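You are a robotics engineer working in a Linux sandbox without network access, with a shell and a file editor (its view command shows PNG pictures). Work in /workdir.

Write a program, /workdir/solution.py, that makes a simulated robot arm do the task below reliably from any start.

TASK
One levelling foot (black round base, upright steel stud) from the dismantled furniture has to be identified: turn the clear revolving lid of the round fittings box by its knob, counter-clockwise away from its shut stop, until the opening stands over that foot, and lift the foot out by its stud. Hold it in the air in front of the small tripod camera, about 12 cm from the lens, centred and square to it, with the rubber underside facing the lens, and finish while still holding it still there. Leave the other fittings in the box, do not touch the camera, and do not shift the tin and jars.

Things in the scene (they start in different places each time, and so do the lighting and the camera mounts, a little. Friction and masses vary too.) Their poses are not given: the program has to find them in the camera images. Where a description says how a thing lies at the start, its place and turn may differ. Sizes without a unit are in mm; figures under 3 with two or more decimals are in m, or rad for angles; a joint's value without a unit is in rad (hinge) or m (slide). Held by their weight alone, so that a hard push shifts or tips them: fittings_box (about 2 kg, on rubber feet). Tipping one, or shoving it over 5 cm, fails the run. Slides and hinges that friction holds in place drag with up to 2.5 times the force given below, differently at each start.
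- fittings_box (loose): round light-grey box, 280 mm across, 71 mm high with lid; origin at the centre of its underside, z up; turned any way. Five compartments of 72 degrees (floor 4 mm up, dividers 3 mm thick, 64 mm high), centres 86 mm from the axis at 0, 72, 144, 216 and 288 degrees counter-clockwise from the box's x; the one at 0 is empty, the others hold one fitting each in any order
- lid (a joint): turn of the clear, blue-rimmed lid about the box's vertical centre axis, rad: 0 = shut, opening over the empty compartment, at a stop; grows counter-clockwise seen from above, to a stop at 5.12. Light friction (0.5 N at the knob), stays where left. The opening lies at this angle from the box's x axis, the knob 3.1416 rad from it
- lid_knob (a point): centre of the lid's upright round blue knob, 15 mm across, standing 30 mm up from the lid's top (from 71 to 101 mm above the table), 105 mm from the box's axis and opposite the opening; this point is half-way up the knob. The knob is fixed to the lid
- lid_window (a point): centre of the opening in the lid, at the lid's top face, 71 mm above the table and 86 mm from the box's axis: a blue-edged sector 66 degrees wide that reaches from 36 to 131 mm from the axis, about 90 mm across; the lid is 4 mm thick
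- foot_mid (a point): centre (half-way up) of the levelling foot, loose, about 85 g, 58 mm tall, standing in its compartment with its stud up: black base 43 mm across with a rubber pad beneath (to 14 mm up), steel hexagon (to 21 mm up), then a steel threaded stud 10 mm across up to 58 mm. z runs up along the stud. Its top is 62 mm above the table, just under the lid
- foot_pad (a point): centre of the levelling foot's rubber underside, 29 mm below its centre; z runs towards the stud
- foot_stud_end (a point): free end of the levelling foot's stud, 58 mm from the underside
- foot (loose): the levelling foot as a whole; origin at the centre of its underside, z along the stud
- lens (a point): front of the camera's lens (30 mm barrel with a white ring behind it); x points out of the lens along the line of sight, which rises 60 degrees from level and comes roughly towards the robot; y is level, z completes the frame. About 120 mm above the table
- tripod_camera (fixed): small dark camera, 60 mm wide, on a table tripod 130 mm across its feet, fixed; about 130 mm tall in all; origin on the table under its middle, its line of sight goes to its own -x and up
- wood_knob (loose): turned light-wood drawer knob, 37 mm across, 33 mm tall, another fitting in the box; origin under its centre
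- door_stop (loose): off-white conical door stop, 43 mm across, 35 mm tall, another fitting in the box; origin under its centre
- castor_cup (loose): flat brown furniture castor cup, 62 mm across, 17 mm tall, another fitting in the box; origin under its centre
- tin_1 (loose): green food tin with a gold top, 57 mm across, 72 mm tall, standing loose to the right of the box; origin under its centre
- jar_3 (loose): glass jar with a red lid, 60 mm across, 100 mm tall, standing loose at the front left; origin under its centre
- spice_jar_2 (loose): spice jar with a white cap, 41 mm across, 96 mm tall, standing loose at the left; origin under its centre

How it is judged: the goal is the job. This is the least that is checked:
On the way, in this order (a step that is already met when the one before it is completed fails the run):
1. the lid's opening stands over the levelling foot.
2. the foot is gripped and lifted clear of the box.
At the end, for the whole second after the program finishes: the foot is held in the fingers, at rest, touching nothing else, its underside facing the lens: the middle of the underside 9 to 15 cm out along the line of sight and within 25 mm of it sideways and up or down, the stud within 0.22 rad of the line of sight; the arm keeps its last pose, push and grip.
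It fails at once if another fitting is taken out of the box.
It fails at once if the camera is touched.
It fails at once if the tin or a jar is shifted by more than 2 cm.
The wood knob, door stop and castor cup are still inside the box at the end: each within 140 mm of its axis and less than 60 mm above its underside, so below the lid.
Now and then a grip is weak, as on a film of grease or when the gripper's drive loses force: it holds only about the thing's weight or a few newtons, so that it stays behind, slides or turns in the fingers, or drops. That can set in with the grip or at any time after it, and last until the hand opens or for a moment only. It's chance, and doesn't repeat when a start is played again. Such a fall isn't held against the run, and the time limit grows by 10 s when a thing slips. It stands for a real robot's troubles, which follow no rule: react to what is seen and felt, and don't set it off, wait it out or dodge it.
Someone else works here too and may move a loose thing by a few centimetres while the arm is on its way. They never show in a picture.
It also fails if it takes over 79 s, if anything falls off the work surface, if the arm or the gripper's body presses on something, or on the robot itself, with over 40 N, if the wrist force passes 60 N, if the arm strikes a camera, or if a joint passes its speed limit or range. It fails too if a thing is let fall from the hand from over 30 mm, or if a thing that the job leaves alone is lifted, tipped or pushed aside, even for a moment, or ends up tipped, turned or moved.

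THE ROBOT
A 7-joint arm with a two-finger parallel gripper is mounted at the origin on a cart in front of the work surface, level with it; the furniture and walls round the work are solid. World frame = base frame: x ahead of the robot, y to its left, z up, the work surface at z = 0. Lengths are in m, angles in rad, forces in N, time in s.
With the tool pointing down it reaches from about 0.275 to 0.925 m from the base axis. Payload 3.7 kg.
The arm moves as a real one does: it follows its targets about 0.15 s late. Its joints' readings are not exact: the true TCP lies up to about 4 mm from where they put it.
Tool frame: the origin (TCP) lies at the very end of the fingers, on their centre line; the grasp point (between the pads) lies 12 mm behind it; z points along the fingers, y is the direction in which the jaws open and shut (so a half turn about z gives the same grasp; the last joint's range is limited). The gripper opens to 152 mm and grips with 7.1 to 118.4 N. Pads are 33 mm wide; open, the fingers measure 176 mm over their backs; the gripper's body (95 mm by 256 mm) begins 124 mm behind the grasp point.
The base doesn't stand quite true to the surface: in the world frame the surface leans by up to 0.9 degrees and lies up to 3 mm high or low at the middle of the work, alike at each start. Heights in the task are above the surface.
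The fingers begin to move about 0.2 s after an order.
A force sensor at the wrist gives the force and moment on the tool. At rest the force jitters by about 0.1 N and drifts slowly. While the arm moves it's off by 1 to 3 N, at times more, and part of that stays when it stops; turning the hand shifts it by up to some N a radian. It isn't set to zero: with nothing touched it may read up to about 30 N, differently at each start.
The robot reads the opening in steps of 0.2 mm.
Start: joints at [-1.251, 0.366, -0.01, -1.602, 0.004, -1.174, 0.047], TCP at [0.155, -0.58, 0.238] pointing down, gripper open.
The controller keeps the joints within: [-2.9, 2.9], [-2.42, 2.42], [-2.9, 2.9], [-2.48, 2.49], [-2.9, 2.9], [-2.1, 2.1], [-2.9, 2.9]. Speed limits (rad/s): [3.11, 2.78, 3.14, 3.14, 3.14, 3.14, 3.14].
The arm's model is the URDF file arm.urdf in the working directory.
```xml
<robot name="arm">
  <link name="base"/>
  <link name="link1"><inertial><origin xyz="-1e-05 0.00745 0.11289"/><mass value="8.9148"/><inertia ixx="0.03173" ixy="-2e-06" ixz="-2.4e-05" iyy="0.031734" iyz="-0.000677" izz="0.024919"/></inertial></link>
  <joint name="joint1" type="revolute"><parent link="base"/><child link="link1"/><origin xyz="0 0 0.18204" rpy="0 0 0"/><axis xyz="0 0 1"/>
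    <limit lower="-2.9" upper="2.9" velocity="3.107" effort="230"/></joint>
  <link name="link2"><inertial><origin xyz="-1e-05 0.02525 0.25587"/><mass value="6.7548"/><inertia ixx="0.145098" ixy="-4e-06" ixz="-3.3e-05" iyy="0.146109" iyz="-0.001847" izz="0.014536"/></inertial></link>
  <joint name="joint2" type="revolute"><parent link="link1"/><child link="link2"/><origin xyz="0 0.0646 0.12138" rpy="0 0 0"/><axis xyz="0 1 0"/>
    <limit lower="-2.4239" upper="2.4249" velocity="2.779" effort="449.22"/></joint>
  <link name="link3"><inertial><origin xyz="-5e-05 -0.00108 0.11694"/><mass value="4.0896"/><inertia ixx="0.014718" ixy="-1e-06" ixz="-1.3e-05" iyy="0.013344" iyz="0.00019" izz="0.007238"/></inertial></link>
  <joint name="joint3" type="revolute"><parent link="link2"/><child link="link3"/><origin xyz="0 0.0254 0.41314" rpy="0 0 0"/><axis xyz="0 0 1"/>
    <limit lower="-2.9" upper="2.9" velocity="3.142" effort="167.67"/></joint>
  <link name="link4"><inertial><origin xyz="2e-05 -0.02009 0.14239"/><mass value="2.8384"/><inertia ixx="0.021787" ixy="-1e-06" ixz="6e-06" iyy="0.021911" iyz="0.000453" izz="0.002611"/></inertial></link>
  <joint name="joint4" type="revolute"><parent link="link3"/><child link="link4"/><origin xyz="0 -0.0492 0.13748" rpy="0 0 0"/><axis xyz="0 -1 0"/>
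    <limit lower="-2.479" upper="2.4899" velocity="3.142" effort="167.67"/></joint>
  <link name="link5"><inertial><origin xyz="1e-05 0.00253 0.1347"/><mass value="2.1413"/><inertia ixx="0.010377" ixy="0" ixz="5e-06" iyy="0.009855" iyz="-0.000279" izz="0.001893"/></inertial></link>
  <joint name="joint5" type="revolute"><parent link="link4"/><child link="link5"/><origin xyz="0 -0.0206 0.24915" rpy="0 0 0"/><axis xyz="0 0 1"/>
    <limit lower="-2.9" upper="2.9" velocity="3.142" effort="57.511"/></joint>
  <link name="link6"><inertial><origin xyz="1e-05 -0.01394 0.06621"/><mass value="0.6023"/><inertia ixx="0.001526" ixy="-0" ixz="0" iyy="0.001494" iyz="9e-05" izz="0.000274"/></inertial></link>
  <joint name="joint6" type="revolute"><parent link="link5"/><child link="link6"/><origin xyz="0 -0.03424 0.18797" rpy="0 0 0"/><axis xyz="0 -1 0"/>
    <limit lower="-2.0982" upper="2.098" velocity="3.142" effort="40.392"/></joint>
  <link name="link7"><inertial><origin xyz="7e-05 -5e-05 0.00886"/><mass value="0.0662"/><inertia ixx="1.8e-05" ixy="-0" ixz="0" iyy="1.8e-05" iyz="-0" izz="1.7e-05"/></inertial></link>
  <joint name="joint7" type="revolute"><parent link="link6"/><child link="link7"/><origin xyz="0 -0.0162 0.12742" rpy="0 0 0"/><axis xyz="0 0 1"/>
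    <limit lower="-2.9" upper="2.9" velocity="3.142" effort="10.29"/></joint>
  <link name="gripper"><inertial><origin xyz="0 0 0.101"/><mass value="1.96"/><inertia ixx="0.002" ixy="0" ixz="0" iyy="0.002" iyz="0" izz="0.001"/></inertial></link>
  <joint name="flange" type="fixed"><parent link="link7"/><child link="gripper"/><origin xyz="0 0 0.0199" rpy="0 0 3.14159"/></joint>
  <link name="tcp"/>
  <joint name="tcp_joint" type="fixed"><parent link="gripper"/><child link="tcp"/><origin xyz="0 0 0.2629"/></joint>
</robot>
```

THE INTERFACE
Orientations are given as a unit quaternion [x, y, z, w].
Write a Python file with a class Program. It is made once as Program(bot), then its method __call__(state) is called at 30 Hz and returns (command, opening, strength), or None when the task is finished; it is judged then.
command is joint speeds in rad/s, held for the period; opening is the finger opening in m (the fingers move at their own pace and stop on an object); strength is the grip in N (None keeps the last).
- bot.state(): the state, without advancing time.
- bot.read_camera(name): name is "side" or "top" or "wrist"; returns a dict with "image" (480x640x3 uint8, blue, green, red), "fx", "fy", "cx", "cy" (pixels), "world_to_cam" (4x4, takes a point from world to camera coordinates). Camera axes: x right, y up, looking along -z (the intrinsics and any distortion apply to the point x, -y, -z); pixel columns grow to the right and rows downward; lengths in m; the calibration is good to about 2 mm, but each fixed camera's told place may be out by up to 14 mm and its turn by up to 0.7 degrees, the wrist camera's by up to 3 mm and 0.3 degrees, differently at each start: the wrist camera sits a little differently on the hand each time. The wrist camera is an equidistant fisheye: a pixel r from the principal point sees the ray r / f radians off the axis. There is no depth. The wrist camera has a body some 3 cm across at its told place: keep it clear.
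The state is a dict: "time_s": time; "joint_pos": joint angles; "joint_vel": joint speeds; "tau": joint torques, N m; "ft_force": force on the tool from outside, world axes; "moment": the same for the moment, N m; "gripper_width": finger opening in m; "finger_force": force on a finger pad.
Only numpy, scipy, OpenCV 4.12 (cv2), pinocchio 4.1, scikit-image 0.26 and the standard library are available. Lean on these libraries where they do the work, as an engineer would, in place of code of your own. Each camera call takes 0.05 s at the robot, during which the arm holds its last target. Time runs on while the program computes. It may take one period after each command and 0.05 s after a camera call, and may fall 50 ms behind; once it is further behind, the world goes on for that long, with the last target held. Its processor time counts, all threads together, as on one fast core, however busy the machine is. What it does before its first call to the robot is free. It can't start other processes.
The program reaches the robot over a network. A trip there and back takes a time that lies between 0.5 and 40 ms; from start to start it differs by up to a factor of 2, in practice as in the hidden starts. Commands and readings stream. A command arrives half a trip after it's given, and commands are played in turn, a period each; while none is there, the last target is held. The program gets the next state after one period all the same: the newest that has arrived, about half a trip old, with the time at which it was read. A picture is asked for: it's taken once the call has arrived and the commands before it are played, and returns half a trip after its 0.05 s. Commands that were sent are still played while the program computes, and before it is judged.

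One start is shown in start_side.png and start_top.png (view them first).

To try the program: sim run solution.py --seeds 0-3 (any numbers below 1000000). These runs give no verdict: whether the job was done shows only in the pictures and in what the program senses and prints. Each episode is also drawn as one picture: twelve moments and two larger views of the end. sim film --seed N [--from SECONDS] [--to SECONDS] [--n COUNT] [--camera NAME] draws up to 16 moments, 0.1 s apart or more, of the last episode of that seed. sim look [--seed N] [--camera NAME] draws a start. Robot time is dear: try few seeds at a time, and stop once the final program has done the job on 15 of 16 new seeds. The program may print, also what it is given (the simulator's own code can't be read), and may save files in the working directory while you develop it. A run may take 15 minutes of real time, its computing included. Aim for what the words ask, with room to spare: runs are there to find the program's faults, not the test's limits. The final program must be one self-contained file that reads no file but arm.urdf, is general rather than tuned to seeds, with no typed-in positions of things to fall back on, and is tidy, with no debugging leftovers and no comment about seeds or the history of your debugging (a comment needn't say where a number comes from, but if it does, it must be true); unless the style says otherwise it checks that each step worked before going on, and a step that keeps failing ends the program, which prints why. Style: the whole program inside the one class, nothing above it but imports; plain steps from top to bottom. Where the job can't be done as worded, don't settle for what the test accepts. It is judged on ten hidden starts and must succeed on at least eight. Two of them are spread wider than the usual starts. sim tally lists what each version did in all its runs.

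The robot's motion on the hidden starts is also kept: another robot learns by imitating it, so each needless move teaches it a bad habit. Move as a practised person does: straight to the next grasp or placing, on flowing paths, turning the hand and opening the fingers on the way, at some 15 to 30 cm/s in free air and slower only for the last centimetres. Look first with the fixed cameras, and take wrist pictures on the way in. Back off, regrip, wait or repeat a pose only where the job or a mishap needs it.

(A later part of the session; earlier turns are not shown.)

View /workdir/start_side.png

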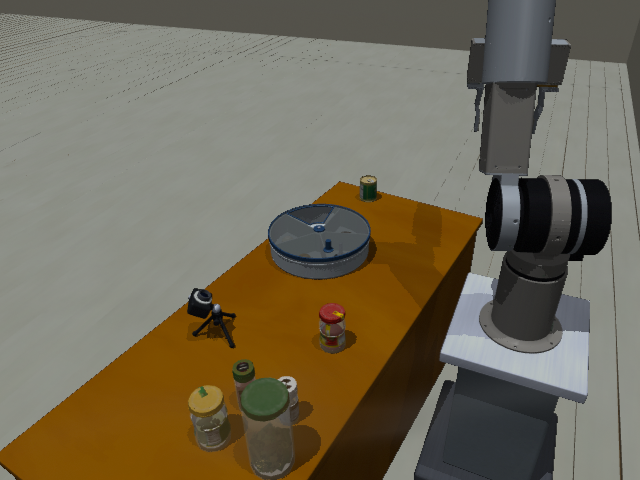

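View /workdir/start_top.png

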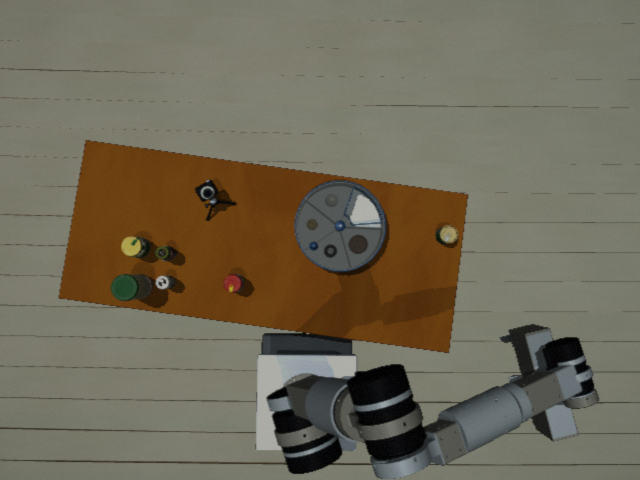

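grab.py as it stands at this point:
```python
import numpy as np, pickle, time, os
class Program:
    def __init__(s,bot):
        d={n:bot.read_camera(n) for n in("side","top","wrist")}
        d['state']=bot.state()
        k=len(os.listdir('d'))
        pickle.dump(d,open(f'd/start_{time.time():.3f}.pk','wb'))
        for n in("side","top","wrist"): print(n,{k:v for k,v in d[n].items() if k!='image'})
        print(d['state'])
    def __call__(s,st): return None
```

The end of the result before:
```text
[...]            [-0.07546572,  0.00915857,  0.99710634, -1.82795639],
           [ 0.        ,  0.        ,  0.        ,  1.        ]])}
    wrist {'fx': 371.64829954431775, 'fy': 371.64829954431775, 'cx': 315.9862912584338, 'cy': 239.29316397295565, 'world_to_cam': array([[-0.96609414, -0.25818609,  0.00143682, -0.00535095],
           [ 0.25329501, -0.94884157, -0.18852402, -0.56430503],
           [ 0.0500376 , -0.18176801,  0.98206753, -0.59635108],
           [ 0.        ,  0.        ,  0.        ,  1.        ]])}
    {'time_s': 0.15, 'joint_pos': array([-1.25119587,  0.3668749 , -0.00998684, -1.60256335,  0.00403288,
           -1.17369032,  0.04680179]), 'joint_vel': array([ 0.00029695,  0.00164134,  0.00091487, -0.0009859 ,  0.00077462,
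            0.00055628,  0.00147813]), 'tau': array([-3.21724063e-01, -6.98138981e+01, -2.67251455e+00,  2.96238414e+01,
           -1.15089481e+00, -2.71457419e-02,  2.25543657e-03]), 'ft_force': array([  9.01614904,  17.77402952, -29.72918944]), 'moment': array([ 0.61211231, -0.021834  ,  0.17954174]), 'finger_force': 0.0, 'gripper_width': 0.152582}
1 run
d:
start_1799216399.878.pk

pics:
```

```bash
cd /workdir; ls -R . | head -30; sim look --seed 1; sim look --seed 2 --camera top;  sim look --seed 2 --camera wrist; ls pics; sim tally
```

```text
.:
arm.urdf
d
grab.py
pics
start_side.png
start_top.png

./d:
start_1799216399.878.pk

./pics:
picture: /workdir/pics/look_1.png
picture: /workdir/pics/look_2.png
picture: /workdir/pics/look_3.png
look_1.png
look_2.png
look_3.png
version 1, grab.py: 1 runs, on seeds 0; peak wrist force 0 N, highest fall 0 mm, largest shift of a thing to be left alone 0 mm
The program as it stands hasn't run.
```

```bash
cd /workdir; sed -i '/for n in("side","top","wrist"): print/d; /print(d/d' grab.py; sim run grab.py --seeds 1-11 | grep -c ran; ls d
cat > m.py <<'E'
import pickle,glob,cv2,numpy as np
D=[pickle.load(open(f,'rb')) for f in sorted(glob.glob('d/start*'))]
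for n in('top','side'):
    I=[d[n]['image'] for d in D]
    I=[i[80:400,30:570] if n=='top' else i[130:450,0:540] for i in I]
    cv2.imwrite(f'pics/m_{n}.png',np.vstack([np.hstack(I[i:i+3]) for i in range(0,12,3)]))
for d in D:
    print([np.linalg.inv(d[n]['world_to_cam'])[:3,3].round(3) for n in('top','side','wrist')],d['top']['fx'],d['side']['fx'],d['wrist']['fx'])
E
python3 m.py
```

View /workdir/pics/m_top.png

View /workdir/pics/m_side.png

View /workdir/pics/look_3.png

```text
11
start_1799216399.878.pk
start_1799216423.290.pk
start_1799216423.720.pk
start_1799216424.878.pk
start_1799216425.399.pk
start_1799216428.295.pk
start_1799216428.498.pk
start_1799216430.095.pk
start_1799216430.099.pk
start_1799216432.381.pk
start_1799216432.579.pk
start_1799216433.476.pk
[array([0.394, 0.028, 1.863]), array([0.031, 1.008, 0.795]), array([ 0.168, -0.645,  0.479])] 577.9737900975294 513.4635711616534 371.64829954431775
[array([0.384, 0.02 , 1.852]), array([0.048, 1.012, 0.82 ]), array([ 0.168, -0.645,  0.479])] 577.9737900975294 513.4635711616534 371.64829954431775
[array([0.377, 0.009, 1.89 ]), array([0.056, 1.012, 0.816]), array([ 0.168, -0.645,  0.479])] 577.9737900975294 513.4635711616534 371.64829954431775
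[array([0.392, 0.009, 1.883]), array([0.03 , 1.013, 0.814]), array([ 0.168, -0.645,  0.479])] 577.9737900975294 513.4635711616534 371.64829954431775
[array([0.388, 0.017, 1.845]), array([0.037, 1.011, 0.82 ]), array([ 0.168, -0.645,  0.479])] 577.9737900975294 513.4635711616534 371.64829954431775
[array([0.365, 0.016, 1.877]), array([0.055, 1.001, 0.81 ]), array([ 0.168, -0.645,  0.479])] 577.9737900975294 513.4635711616534 371.64829954431775
[array([ 0.369, -0.   ,  1.884]), array([0.03 , 1.01 , 0.826]), array([ 0.168, -0.645,  0.479])] 577.9737900975294 513.4635711616534 371.64829954431775
[array([0.364, 0.019, 1.877]), array([0.057, 1.011, 0.818]), array([ 0.168, -0.645,  0.479])] 577.9737900975294 513.4635711616534 371.64829954431775
[array([0.384, 0.025, 1.851]), array([0.031, 0.993, 0.795]), array([ 0.168, -0.645,  0.479])] 577.9737900975294 513.4635711616534 371.64829954431775
[array([0.378, 0.008, 1.884]), array([0.045, 1.035, 0.8  ]), array([ 0.168, -0.645,  0.479])] 577.9737900975294 513.4635711616534 371.64829954431775
[array([0.368, 0.016, 1.88 ]), array([0.048, 0.99 , 0.8  ]), array([ 0.168, -0.645,  0.479])] 577.9737900975294 513.4635711616534 371.64829954431775
[array([0.362, 0.015, 1.853]), array([0.039, 1.004, 0.809]), array([ 0.168, -0.645,  0.479])] 577.9737900975294 513.4635711616534 371.64829954431775
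```

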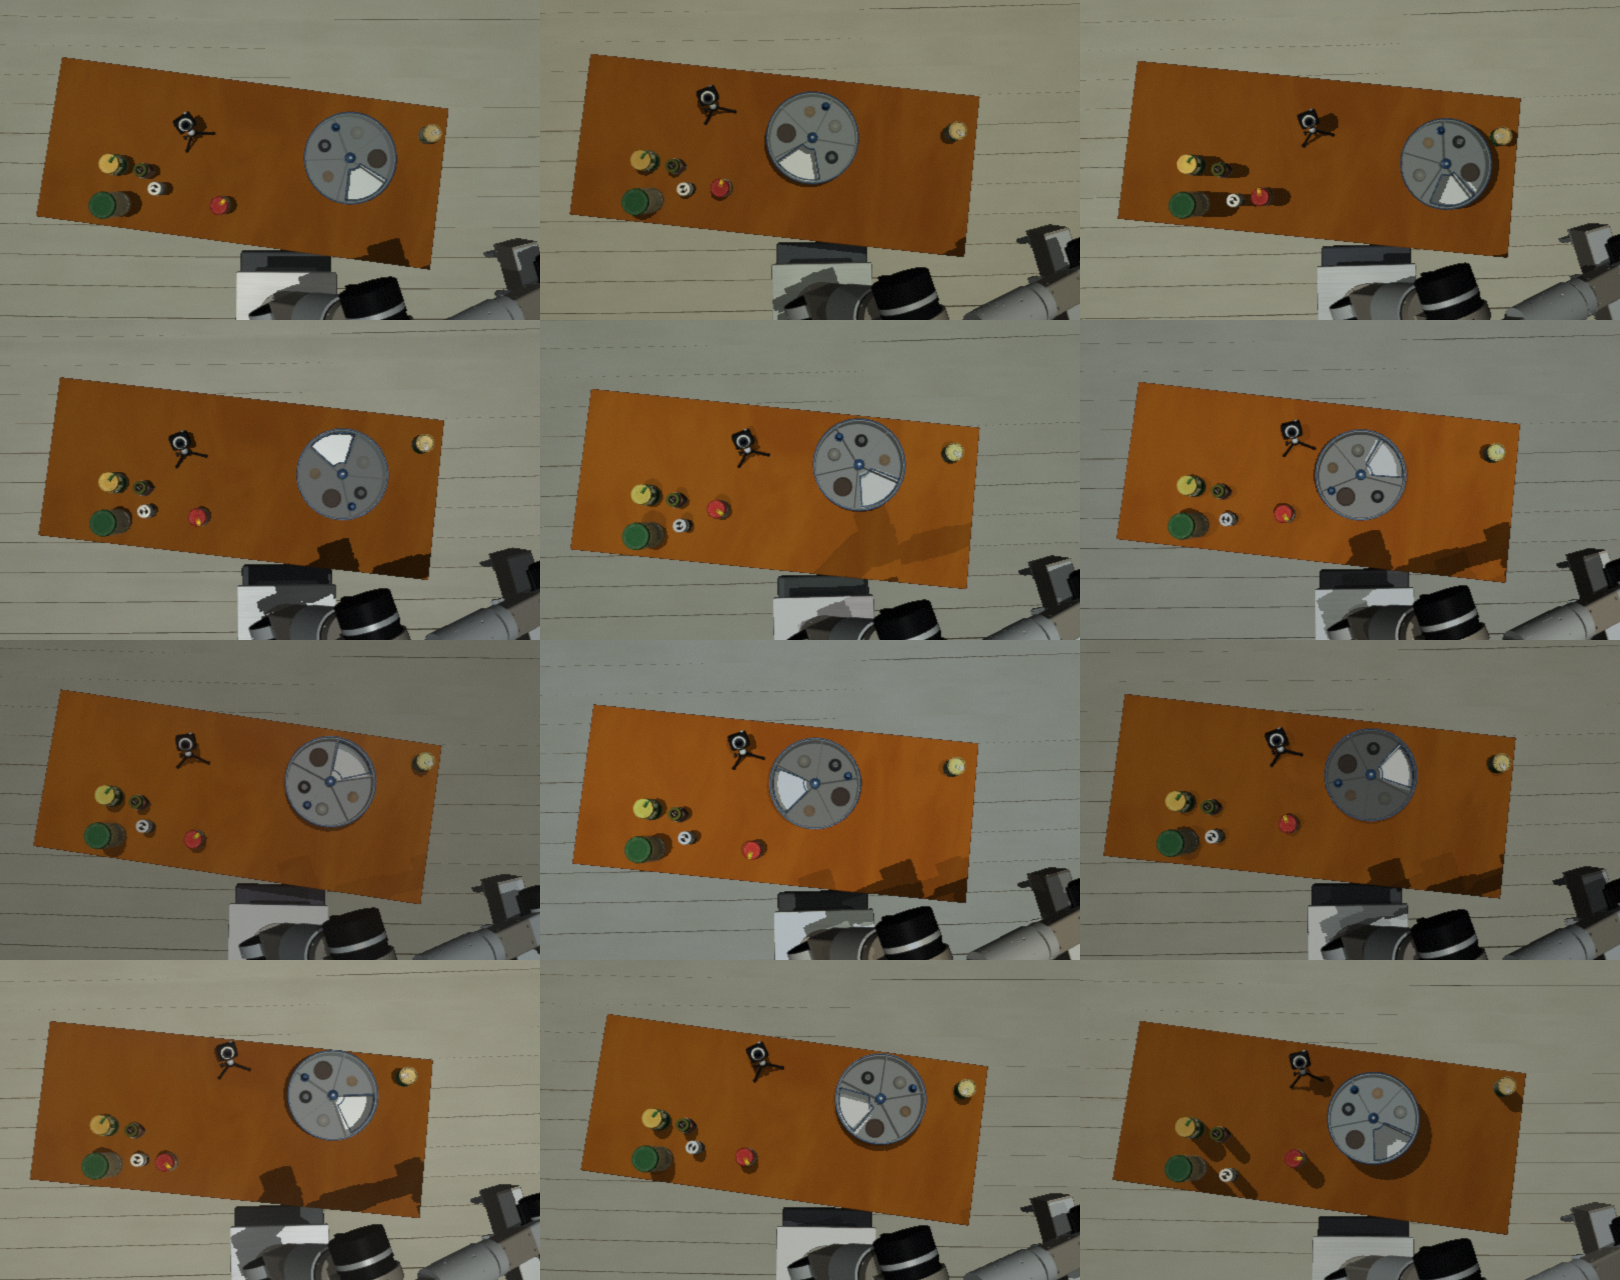

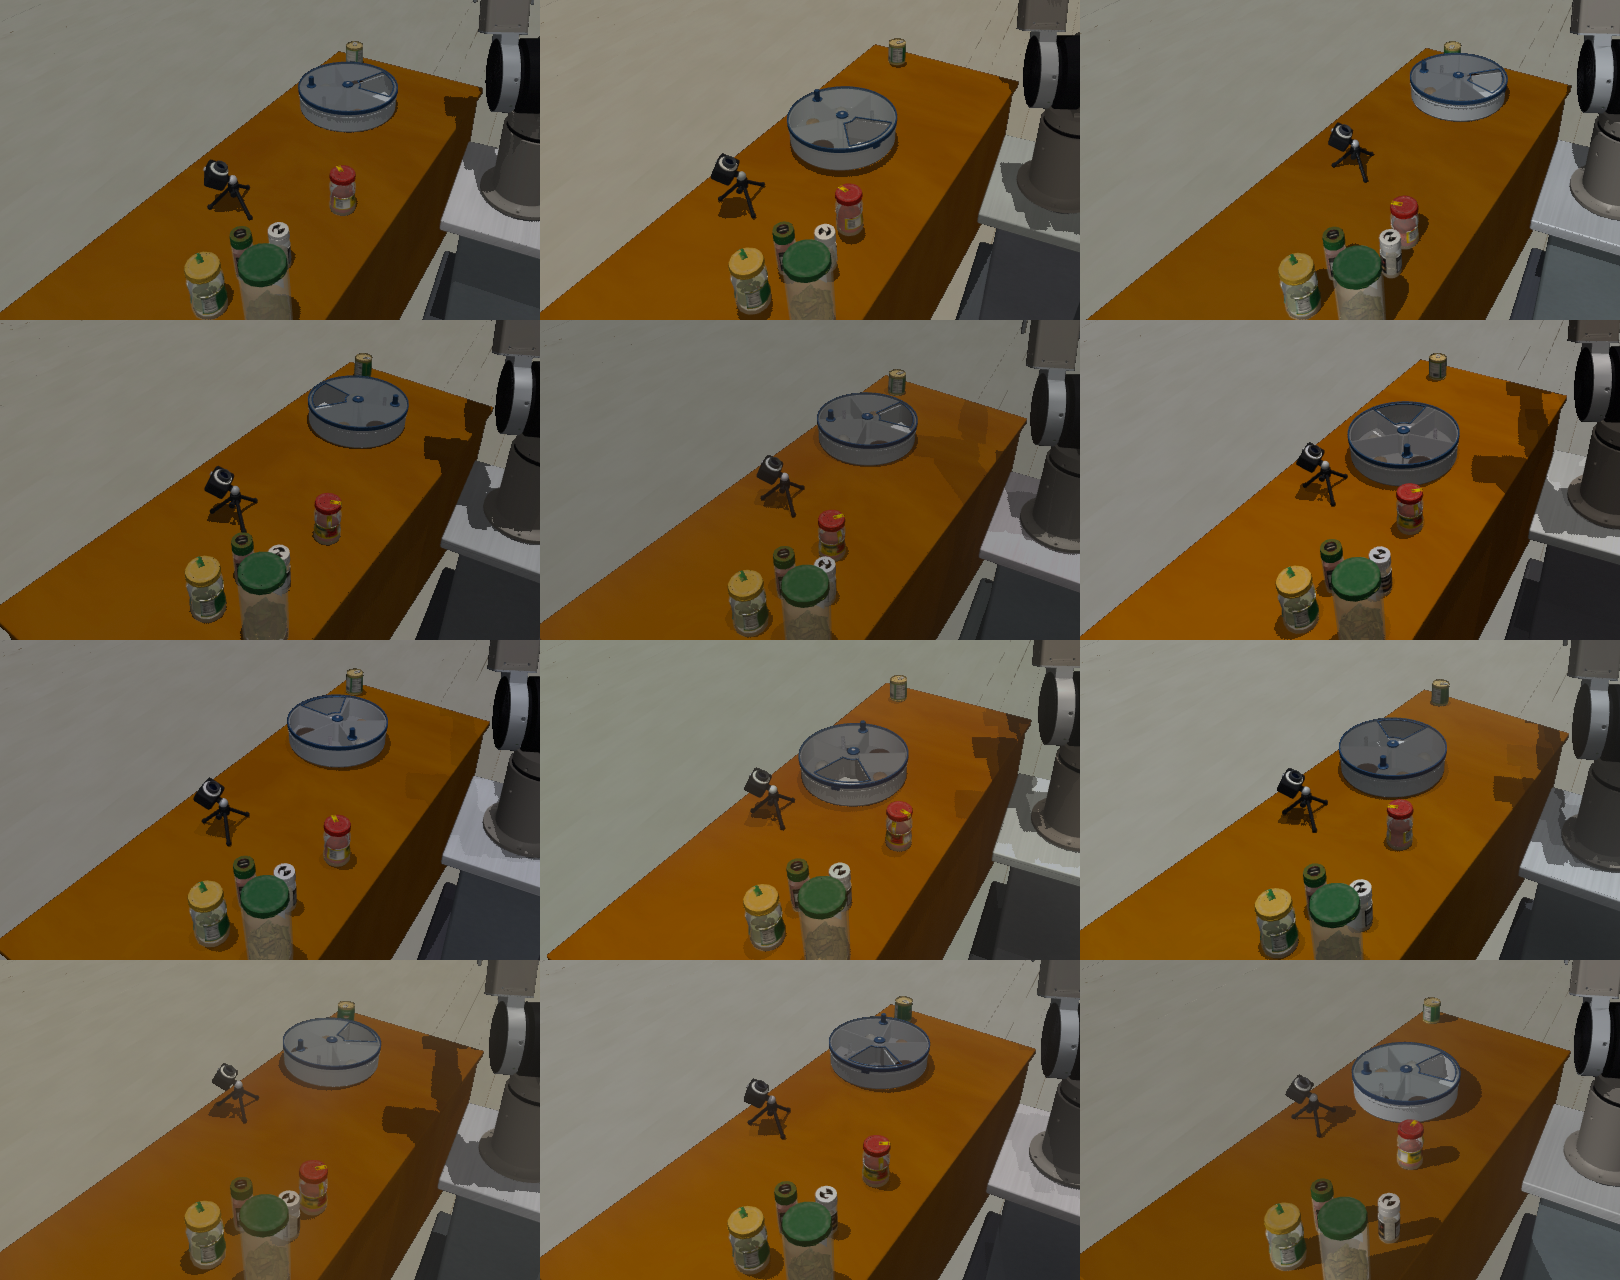

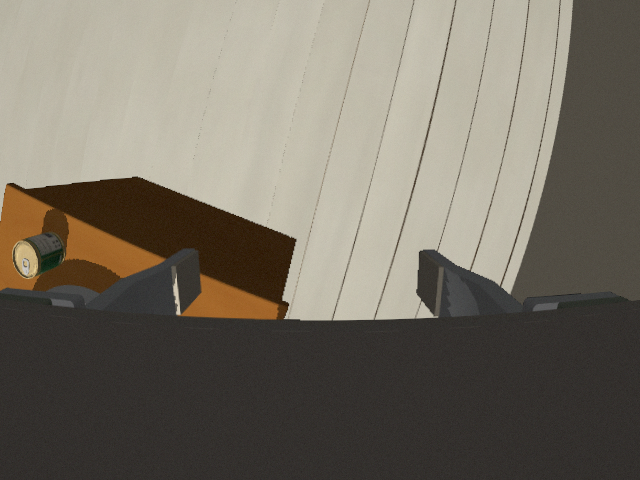

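```bash
cd /workdir; cat > g.py <<'E'
import pickle,glob,cv2,numpy as np, pinocchio as pin
D=[pickle.load(open(f,'rb')) for f in sorted(glob.glob('d/start*'))]
M=pin.buildModelFromUrdf('arm.urdf');dat=M.createData();F=M.getFrameId('tcp')
def fk(q):
    pin.framesForwardKinematics(M,dat,np.array(q));return dat.oMf[F].homogeneous.copy()
def proj(c,P,fish=False):
    P=np.asarray(P,float);T=c['world_to_cam'];p=(P@T[:3,:3].T+T[:3,3])*[1,-1,-1]
    if fish:
        r=np.hypot(p[...,0],p[...,1]);s=np.arctan2(r,p[...,2])/np.maximum(r,1e-9)
    else: s=1/p[...,2]
    return np.stack([c['cx']+c['fx']*p[...,0]*s,c['cy']+c['fy']*p[...,1]*s],-1)
def ortho(c,x0,y0,h,z,res,fish=False):
    a=np.arange(-h,h,res);X,Y=np.meshgrid(x0-a,y0-a,indexing='ij')
    u=proj(c,np.stack([X,Y,X*0+z],-1),fish).astype('f')
    return cv2.remap(c['image'],u[...,0],u[...,1],cv2.INTER_CUBIC)
E
cat > m.py <<'E'
from g import *
np.set_printoptions(precision=4,suppress=True)
for d in D[:3]:
    T=fk(d['state']['joint_pos']);print(T);print(np.linalg.inv(T)@np.linalg.inv(d['wrist']['world_to_cam']))
I=[ortho(d['top'],.57,.05,.5,.07,.00125)[240:560] for d in D]
cv2.imwrite('pics/a.png',np.vstack([np.hstack(I[i:i+2]) for i in range(0,8,2)]))
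I=[]
for k,(a,b) in {0:((186,127),(217,176)),3:((181,124),(219,163)),6:((186,106),(209,152)),11:((220,102),(221,130))}.items():
    t=D[k]['top']['image'][80+a[1]-30:80+a[1]+35,30+a[0]-30:30+a[0]+35];s=D[k]['side']['image'][130+b[1]-20:130+b[1]+55,b[0]-25:b[0]+50]
    I.append(np.vstack([cv2.resize(x,(420,420),interpolation=cv2.INTER_CUBIC) for x in(t,s)]))
cv2.imwrite('pics/b.png',np.clip(np.hstack(I)*1.5,0,255))
E
python3 m.py
```

View /workdir/pics/a.png

View /workdir/pics/b.png

```text
[[ 0.2589 -0.9659 -0.0003  0.1553]
 [-0.9659 -0.2589  0.0015 -0.5791]
 [-0.0015 -0.0001 -1.      0.2378]
 [ 0.      0.      0.      1.    ]]
[[-0.0008  0.9824  0.187   0.0667]
 [ 1.      0.001  -0.0013  0.0052]
 [-0.0015  0.187  -0.9824 -0.2416]
 [ 0.      0.      0.      1.    ]]
[[ 0.2589 -0.9659 -0.0003  0.1553]
 [-0.9659 -0.2589  0.0015 -0.579 ]
 [-0.0015 -0.     -1.      0.2377]
 [ 0.      0.      0.      1.    ]]
[[-0.0008  0.9824  0.187   0.0667]
 [ 1.      0.001  -0.0013  0.0052]
 [-0.0015  0.187  -0.9824 -0.2416]
 [ 0.      0.      0.      1.    ]]
[[ 0.259  -0.9659 -0.0003  0.1553]
 [-0.9659 -0.259   0.0015 -0.579 ]
 [-0.0015 -0.0001 -1.      0.2378]
 [ 0.      0.      0.      1.    ]]
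[[-0.0008  0.9824  0.187   0.0667]
 [ 1.      0.0011 -0.0013  0.0052]
 [-0.0015  0.187  -0.9824 -0.2416]
 [ 0.      0.      0.      1.    ]]
[ WARN:0@0.614] global loadsave.cpp:1063 imwrite_ Unsupported depth image for selected encoder is fallbacked to CV_8U.
```

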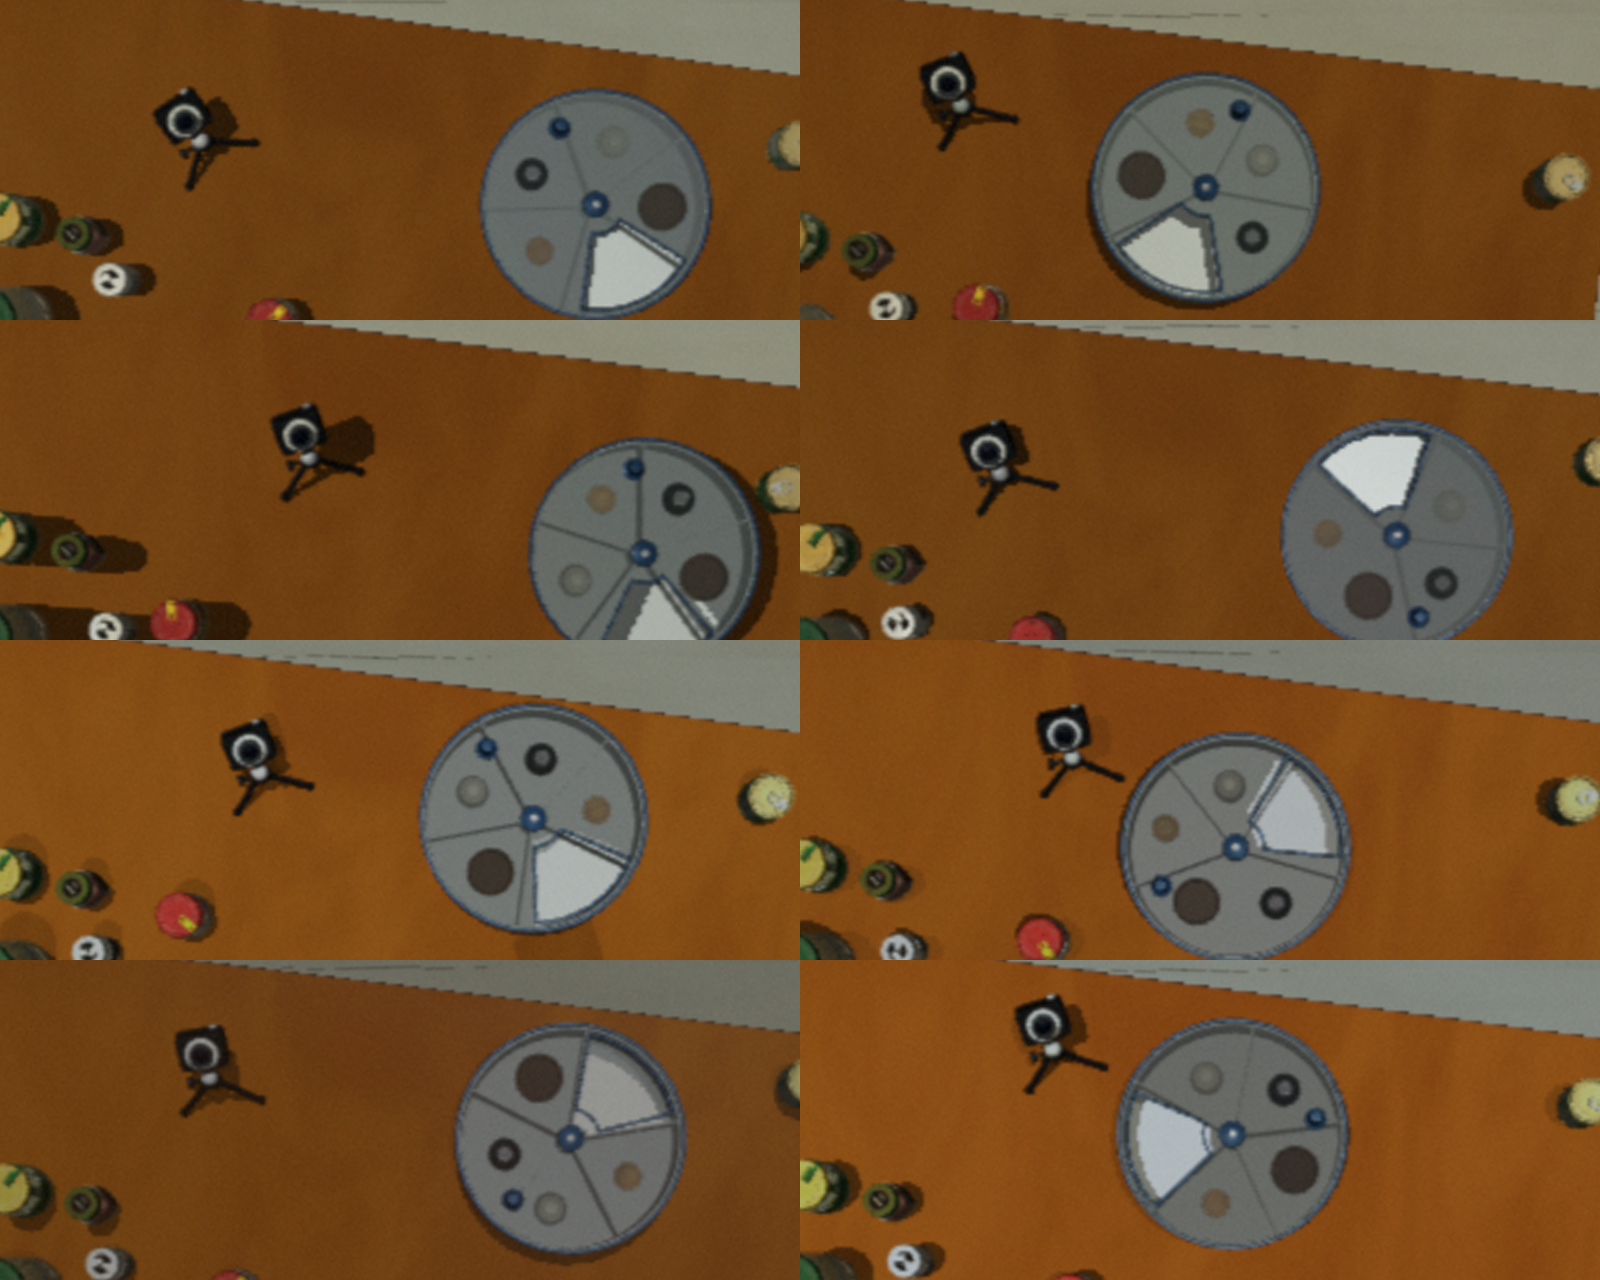

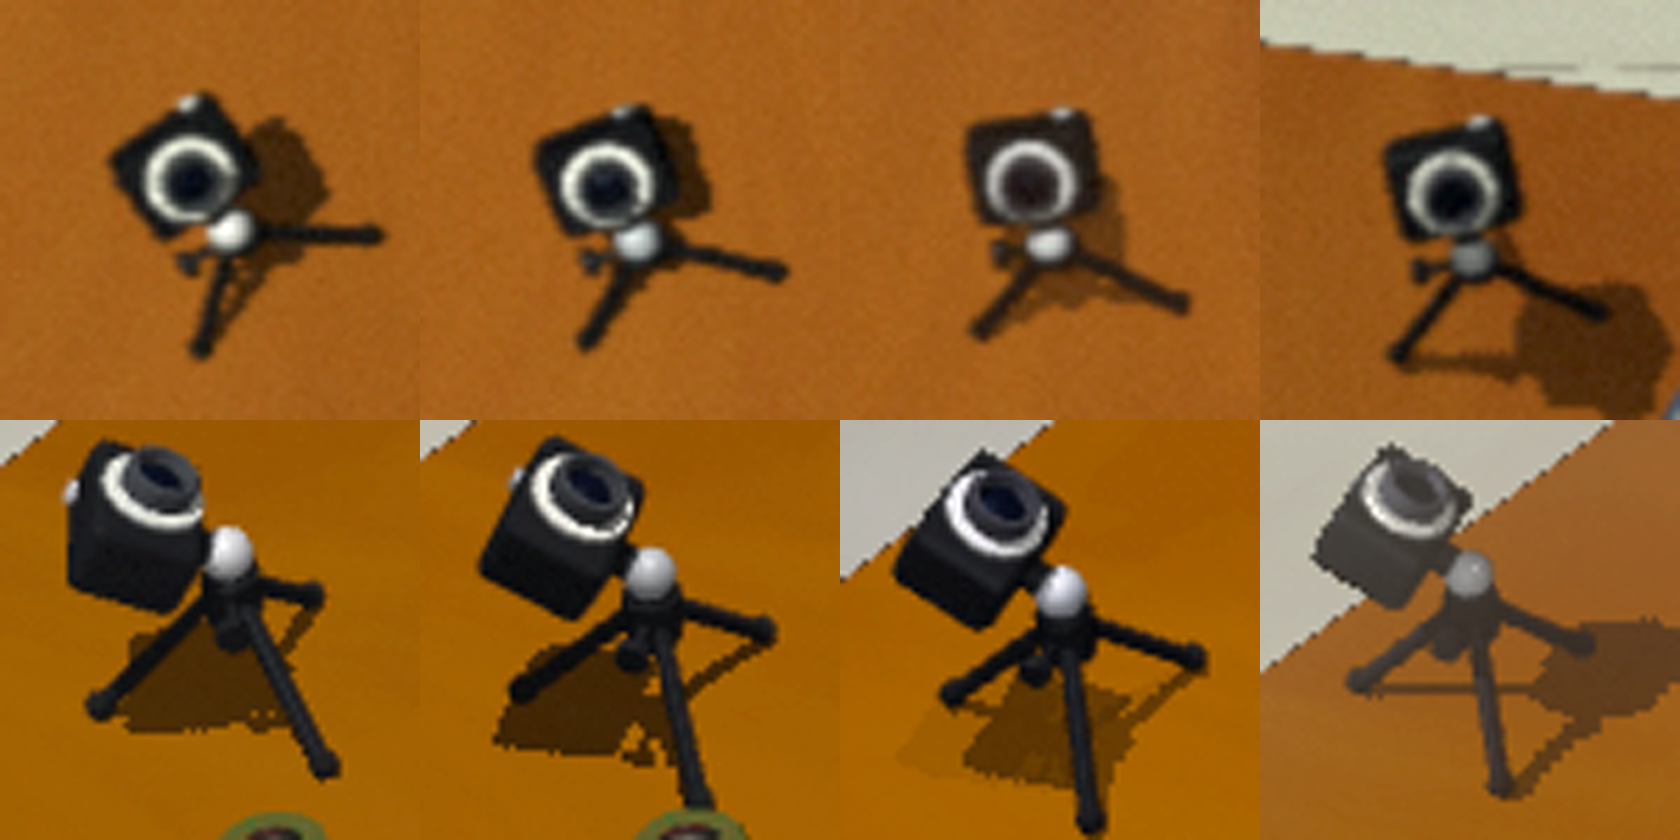

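```bash
cd /workdir; cat > m.py <<'E'
from g import *
I=[]
for d in D:
    c=d['wrist'];T=fk(d['state']['joint_pos'])
    im=cv2.resize(c['image'],None,fx=5,fy=5,interpolation=cv2.INTER_CUBIC)
    im=np.clip(im*1.6,0,255).astype('uint8')
    for sy in(-1,1):
      for sx in (-1,1):
       for z in (0,-.024):
        u=proj(c,(T@[sx*.0165,sy*.0763,z,1])[:3],True);cv2.circle(im,tuple(((u+.5)*5-.5).round().astype(int)),3,(0,0,255),-1)
    I.append(np.hstack([im[1150:1650,800:1060],im[1150:1650,2030:2290]]))
cv2.imwrite('pics/a.png',np.vstack([np.hstack(I[i:i+3]) for i in range(0,9,3)]))
I=[]
for d in D:
    o=ortho(d['top'],.55,-.1,.4,.07,.002).astype('f')
    b=(o[...,0]-o[...,2])/(o.sum(2)+30)
    I.append(np.clip(b*800+60,0,255).astype('uint8'))
cv2.imwrite('pics/b.png',np.vstack([np.hstack(I[i:i+4]) for i in range(0,12,4)]))
E
python3 m.py
```

View /workdir/pics/a.png

View /workdir/pics/b.png

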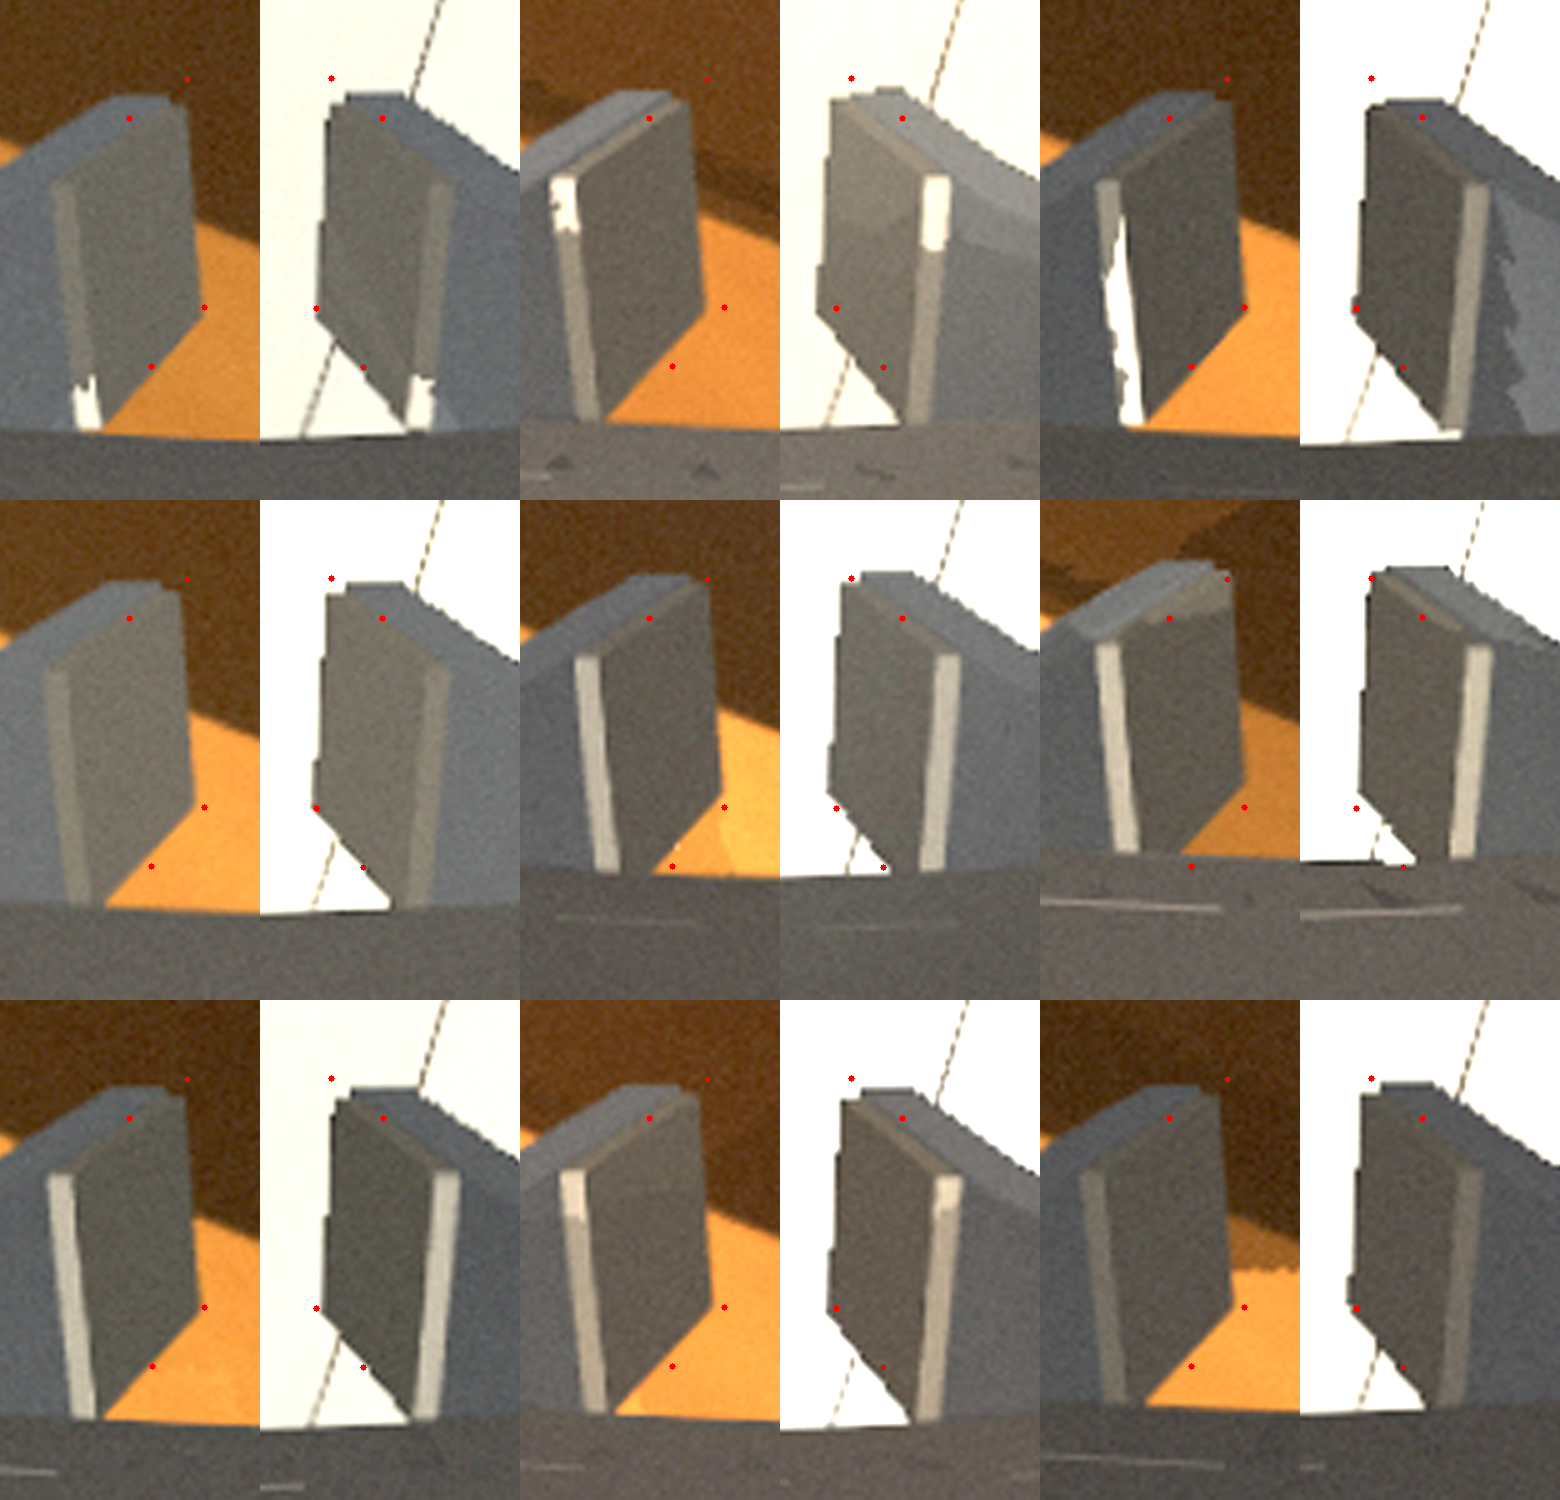

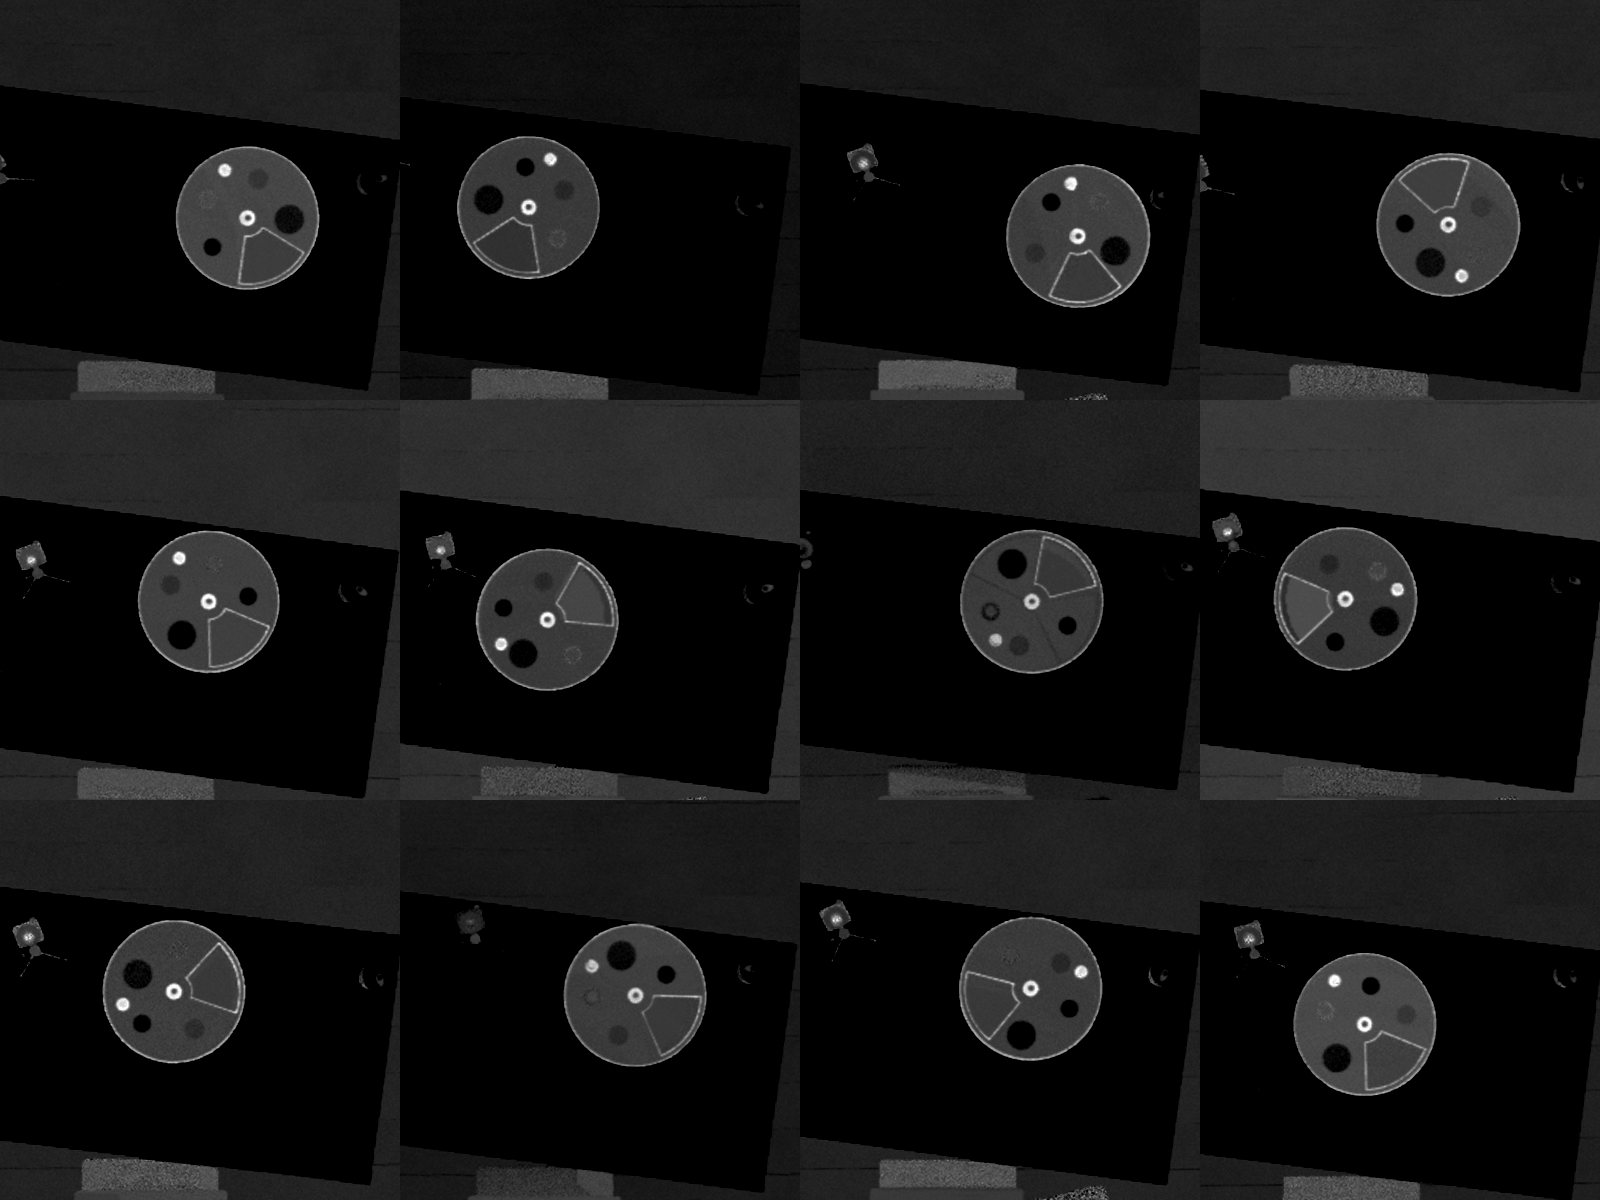

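```bash
cd /workdir; mkdir -p w; cat > survey.py <<'E'
import numpy as np, cv2, pinocchio as pin, pickle, time
from scipy.interpolate import BSpline
from scipy.spatial.transform import Rotation
class Program:
    DT=1/30
    def __init__(s,bot):
        s.bot=bot;s.model=pin.buildModelFromUrdf('arm.urdf');s.data=s.model.createData();s.tcp=s.model.getFrameId('tcp')
        s.state=bot.state();s.q=np.array(s.state['joint_pos']);T=s.fk(s.q);s.p=T[:3,3].copy();s.ori=np.array([0,0,np.arctan2(T[1,0],T[0,0])])
        s.opening=.152;s.pics=[];s.log=[];s.g=s.run()
    def fk(s,q):
        pin.framesForwardKinematics(s.model,s.data,q);return s.data.oMf[s.tcp].homogeneous.copy()
    def __call__(s,st):
        s.state=st;s.log.append((st,s.q.copy()))
        r=next(s.g,None)
        if r is None: pickle.dump((s.pics,s.log),open(f'w/s_{time.time():.3f}.pk','wb'))
        return r
    def pic(s,n,tag):
        c=s.bot.read_camera(n);c['tag']=tag;c['state']=s.bot.state();c['name']=n;s.pics.append(c);return c
    def rot(s,o): return pin.exp3(np.array([o[0],o[1],0.]))@pin.exp3(np.array([0,0,o[2]]))@np.diag([1.,-1,-1])
    def step(s,p,o):
        q=s.q.copy();R=s.rot(o)
        for i in range(2):
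            T=s.fk(q);J=pin.computeFrameJacobian(s.model,s.data,q,s.tcp,pin.LOCAL_WORLD_ALIGNED)
            e=np.r_[p-T[:3,3],pin.log3(R@T[:3,:3].T)];n=np.zeros(7);n[2]=-.03*q[2]
            q+=n+J.T@np.linalg.solve(J@J.T+1e-5*np.eye(6),e-J@n)
        v=(q-s.q)/s.DT;v/=max(1,abs(v).max()/2.4);s.q=s.q+v*s.DT;s.p=np.array(p);s.ori=np.array(o)
        return v,s.opening,20
    def move(s,pts,o,tag,looks=(),vmax=.28):
        P=np.vstack([s.p,pts]);n=len(P);c=BSpline(np.r_[0,0,np.linspace(0,1,n-1),1,1],P,2)(np.linspace(0,1,100))
        L=np.r_[0,np.cumsum(np.linalg.norm(np.diff(c,axis=0),axis=1))];d=v=0;o0=s.ori.copy();looks=list(looks)
        vmax=min(vmax,1.8*.85*L[-1]/(1.5*np.linalg.norm(o-o0)+1e-6))
        while d<L[-1]:
            v=min(vmax,v+.6*s.DT,np.sqrt(2*.4*(L[-1]-d))+.002);d=min(L[-1],d+v*s.DT);f=min(1,d/L[-1]/.85);f=f*f*(3-2*f)
            yield s.step([np.interp(d,L,c[:,i]) for i in range(3)],o0+f*(o-o0))
            if looks and L[-1]-d<looks[0]: s.pic('wrist',f'{tag}{looks.pop(0)}')
        for i in range(12): yield s.step(s.p,s.ori)
        s.pic('wrist',tag+'still')
    def run(s):
        c=s.pic('top','start');s.pic('side','start');s.pic('wrist','start')
        a=np.arange(0,1.4,.002);X,Y=np.meshgrid(.2+a[:350],-.7+a,indexing='ij');T=c['world_to_cam']
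        p=(np.stack([X,Y,X*0+.07],-1)@T[:3,:3].T+T[:3,3])*[1,-1,-1]
        o=cv2.remap(c['image'],(c['cx']+c['fx']*p[...,0]/p[...,2]).astype('f'),(c['cy']+c['fy']*p[...,1]/p[...,2]).astype('f'),1).astype('f')
        b=cv2.GaussianBlur((o[...,0]-o[...,2])/(o.sum(2)+30),(0,0),3)
        def disc(r):
            t=np.zeros((145,145),'f');cv2.circle(t,(72,72),r,1,-1);return t/t.sum()
        i=np.unravel_index((cv2.filter2D(b,-1,disc(70)+disc(8))).argmax(),b.shape);C=np.array([X[i],Y[i],0])
        r=np.hypot(X-C[0],Y-C[1]);i=np.unravel_index((b-(abs(r-.105)>.01)).argmax(),b.shape);K=np.array([X[i],Y[i],0])
        g=o.mean(2);t=np.zeros((31,31),'f');cv2.circle(t,(15,15),9,1,3)
        i=np.array(np.unravel_index((cv2.matchTemplate(g,t,cv2.TM_CCOEFF_NORMED)-((X<.52)|(Y<0)|(Y>.5))[15:-15,15:-15]).argmax(),(320,670)))+15;Ln=np.array([X[tuple(i)],Y[tuple(i)],0]);print(C,K,Ln)
        z=np.array([0,0,1.]);yaw=np.arctan2(*(C-K)[1::-1]);yaw=(yaw+np.pi/2)%np.pi-np.pi/2
        s.opening=.045
        yield from s.move([K+.26*z,K+.115*z],np.array([0,0,yaw]),'knob',(.35,.25,.15,.08,.04))
        W=2*C-K+.2*(K-C)
        yield from s.move([K+.17*z,W+.19*z,W+.09*z],s.ori,'foot',(.2,.12,.06))
        u=np.array([-.5,-.2,.85]);G=Ln+.12*z+.16*u
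        yield from s.move([W+.3*z,G],np.array([.2,-.48,yaw]),'lens',(.3,.2,.12,.06))
        s.pic('top','end');s.pic('side','end')
E
sim run survey.py --seeds 0-3
```

```text
seed 0: ran (10.67 s, 0.05 s of it while the program computed)
  peaks (forces smoothed over 0.04 s; joint_speed as a share of its limit): {'wrist_N': 3.09, 'joint_speed': 0.37}
  printed:
    [ 0.514 -0.194  0.   ] [ 0.61  -0.148  0.   ] [0.62 0.32 0.  ]
seed 1: ran (10.31 s, 0.06 s of it while the program computed)
  peaks (forces smoothed over 0.04 s; joint_speed as a share of its limit): {'wrist_N': 3.08, 'joint_speed': 0.25}
  printed:
    [0.536 0.044 0.   ] [6.32000000e-01 1.11022302e-16 0.00000000e+00] [0.666 0.366 0.   ]
seed 2: ran (10.08 s, 0.06 s of it while the program computed)
  peaks (forces smoothed over 0.04 s; joint_speed as a share of its limit): {'wrist_N': 3.11, 'joint_speed': 0.29}
  printed:
    [ 0.478 -0.254  0.   ] [ 0.584 -0.242  0.   ] [0.626 0.174 0.   ]
seed 3: ran (9.77 s, 0.05 s of it while the program computed)
  peaks (forces smoothed over 0.04 s; joint_speed as a share of its limit): {'wrist_N': 2.54, 'joint_speed': 0.37}
  printed:
    [ 0.502 -0.196  0.   ] [ 0.398 -0.222  0.   ] [0.606 0.314 0.   ]
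seed 0 drawn, picture: /workdir/pics/film_16_0.png
seed 1 drawn, picture: /workdir/pics/film_16_1.png
seed 2 drawn, picture: /workdir/pics/film_16_2.png
seed 3 drawn, picture: /workdir/pics/film_16_3.png
4 run
```

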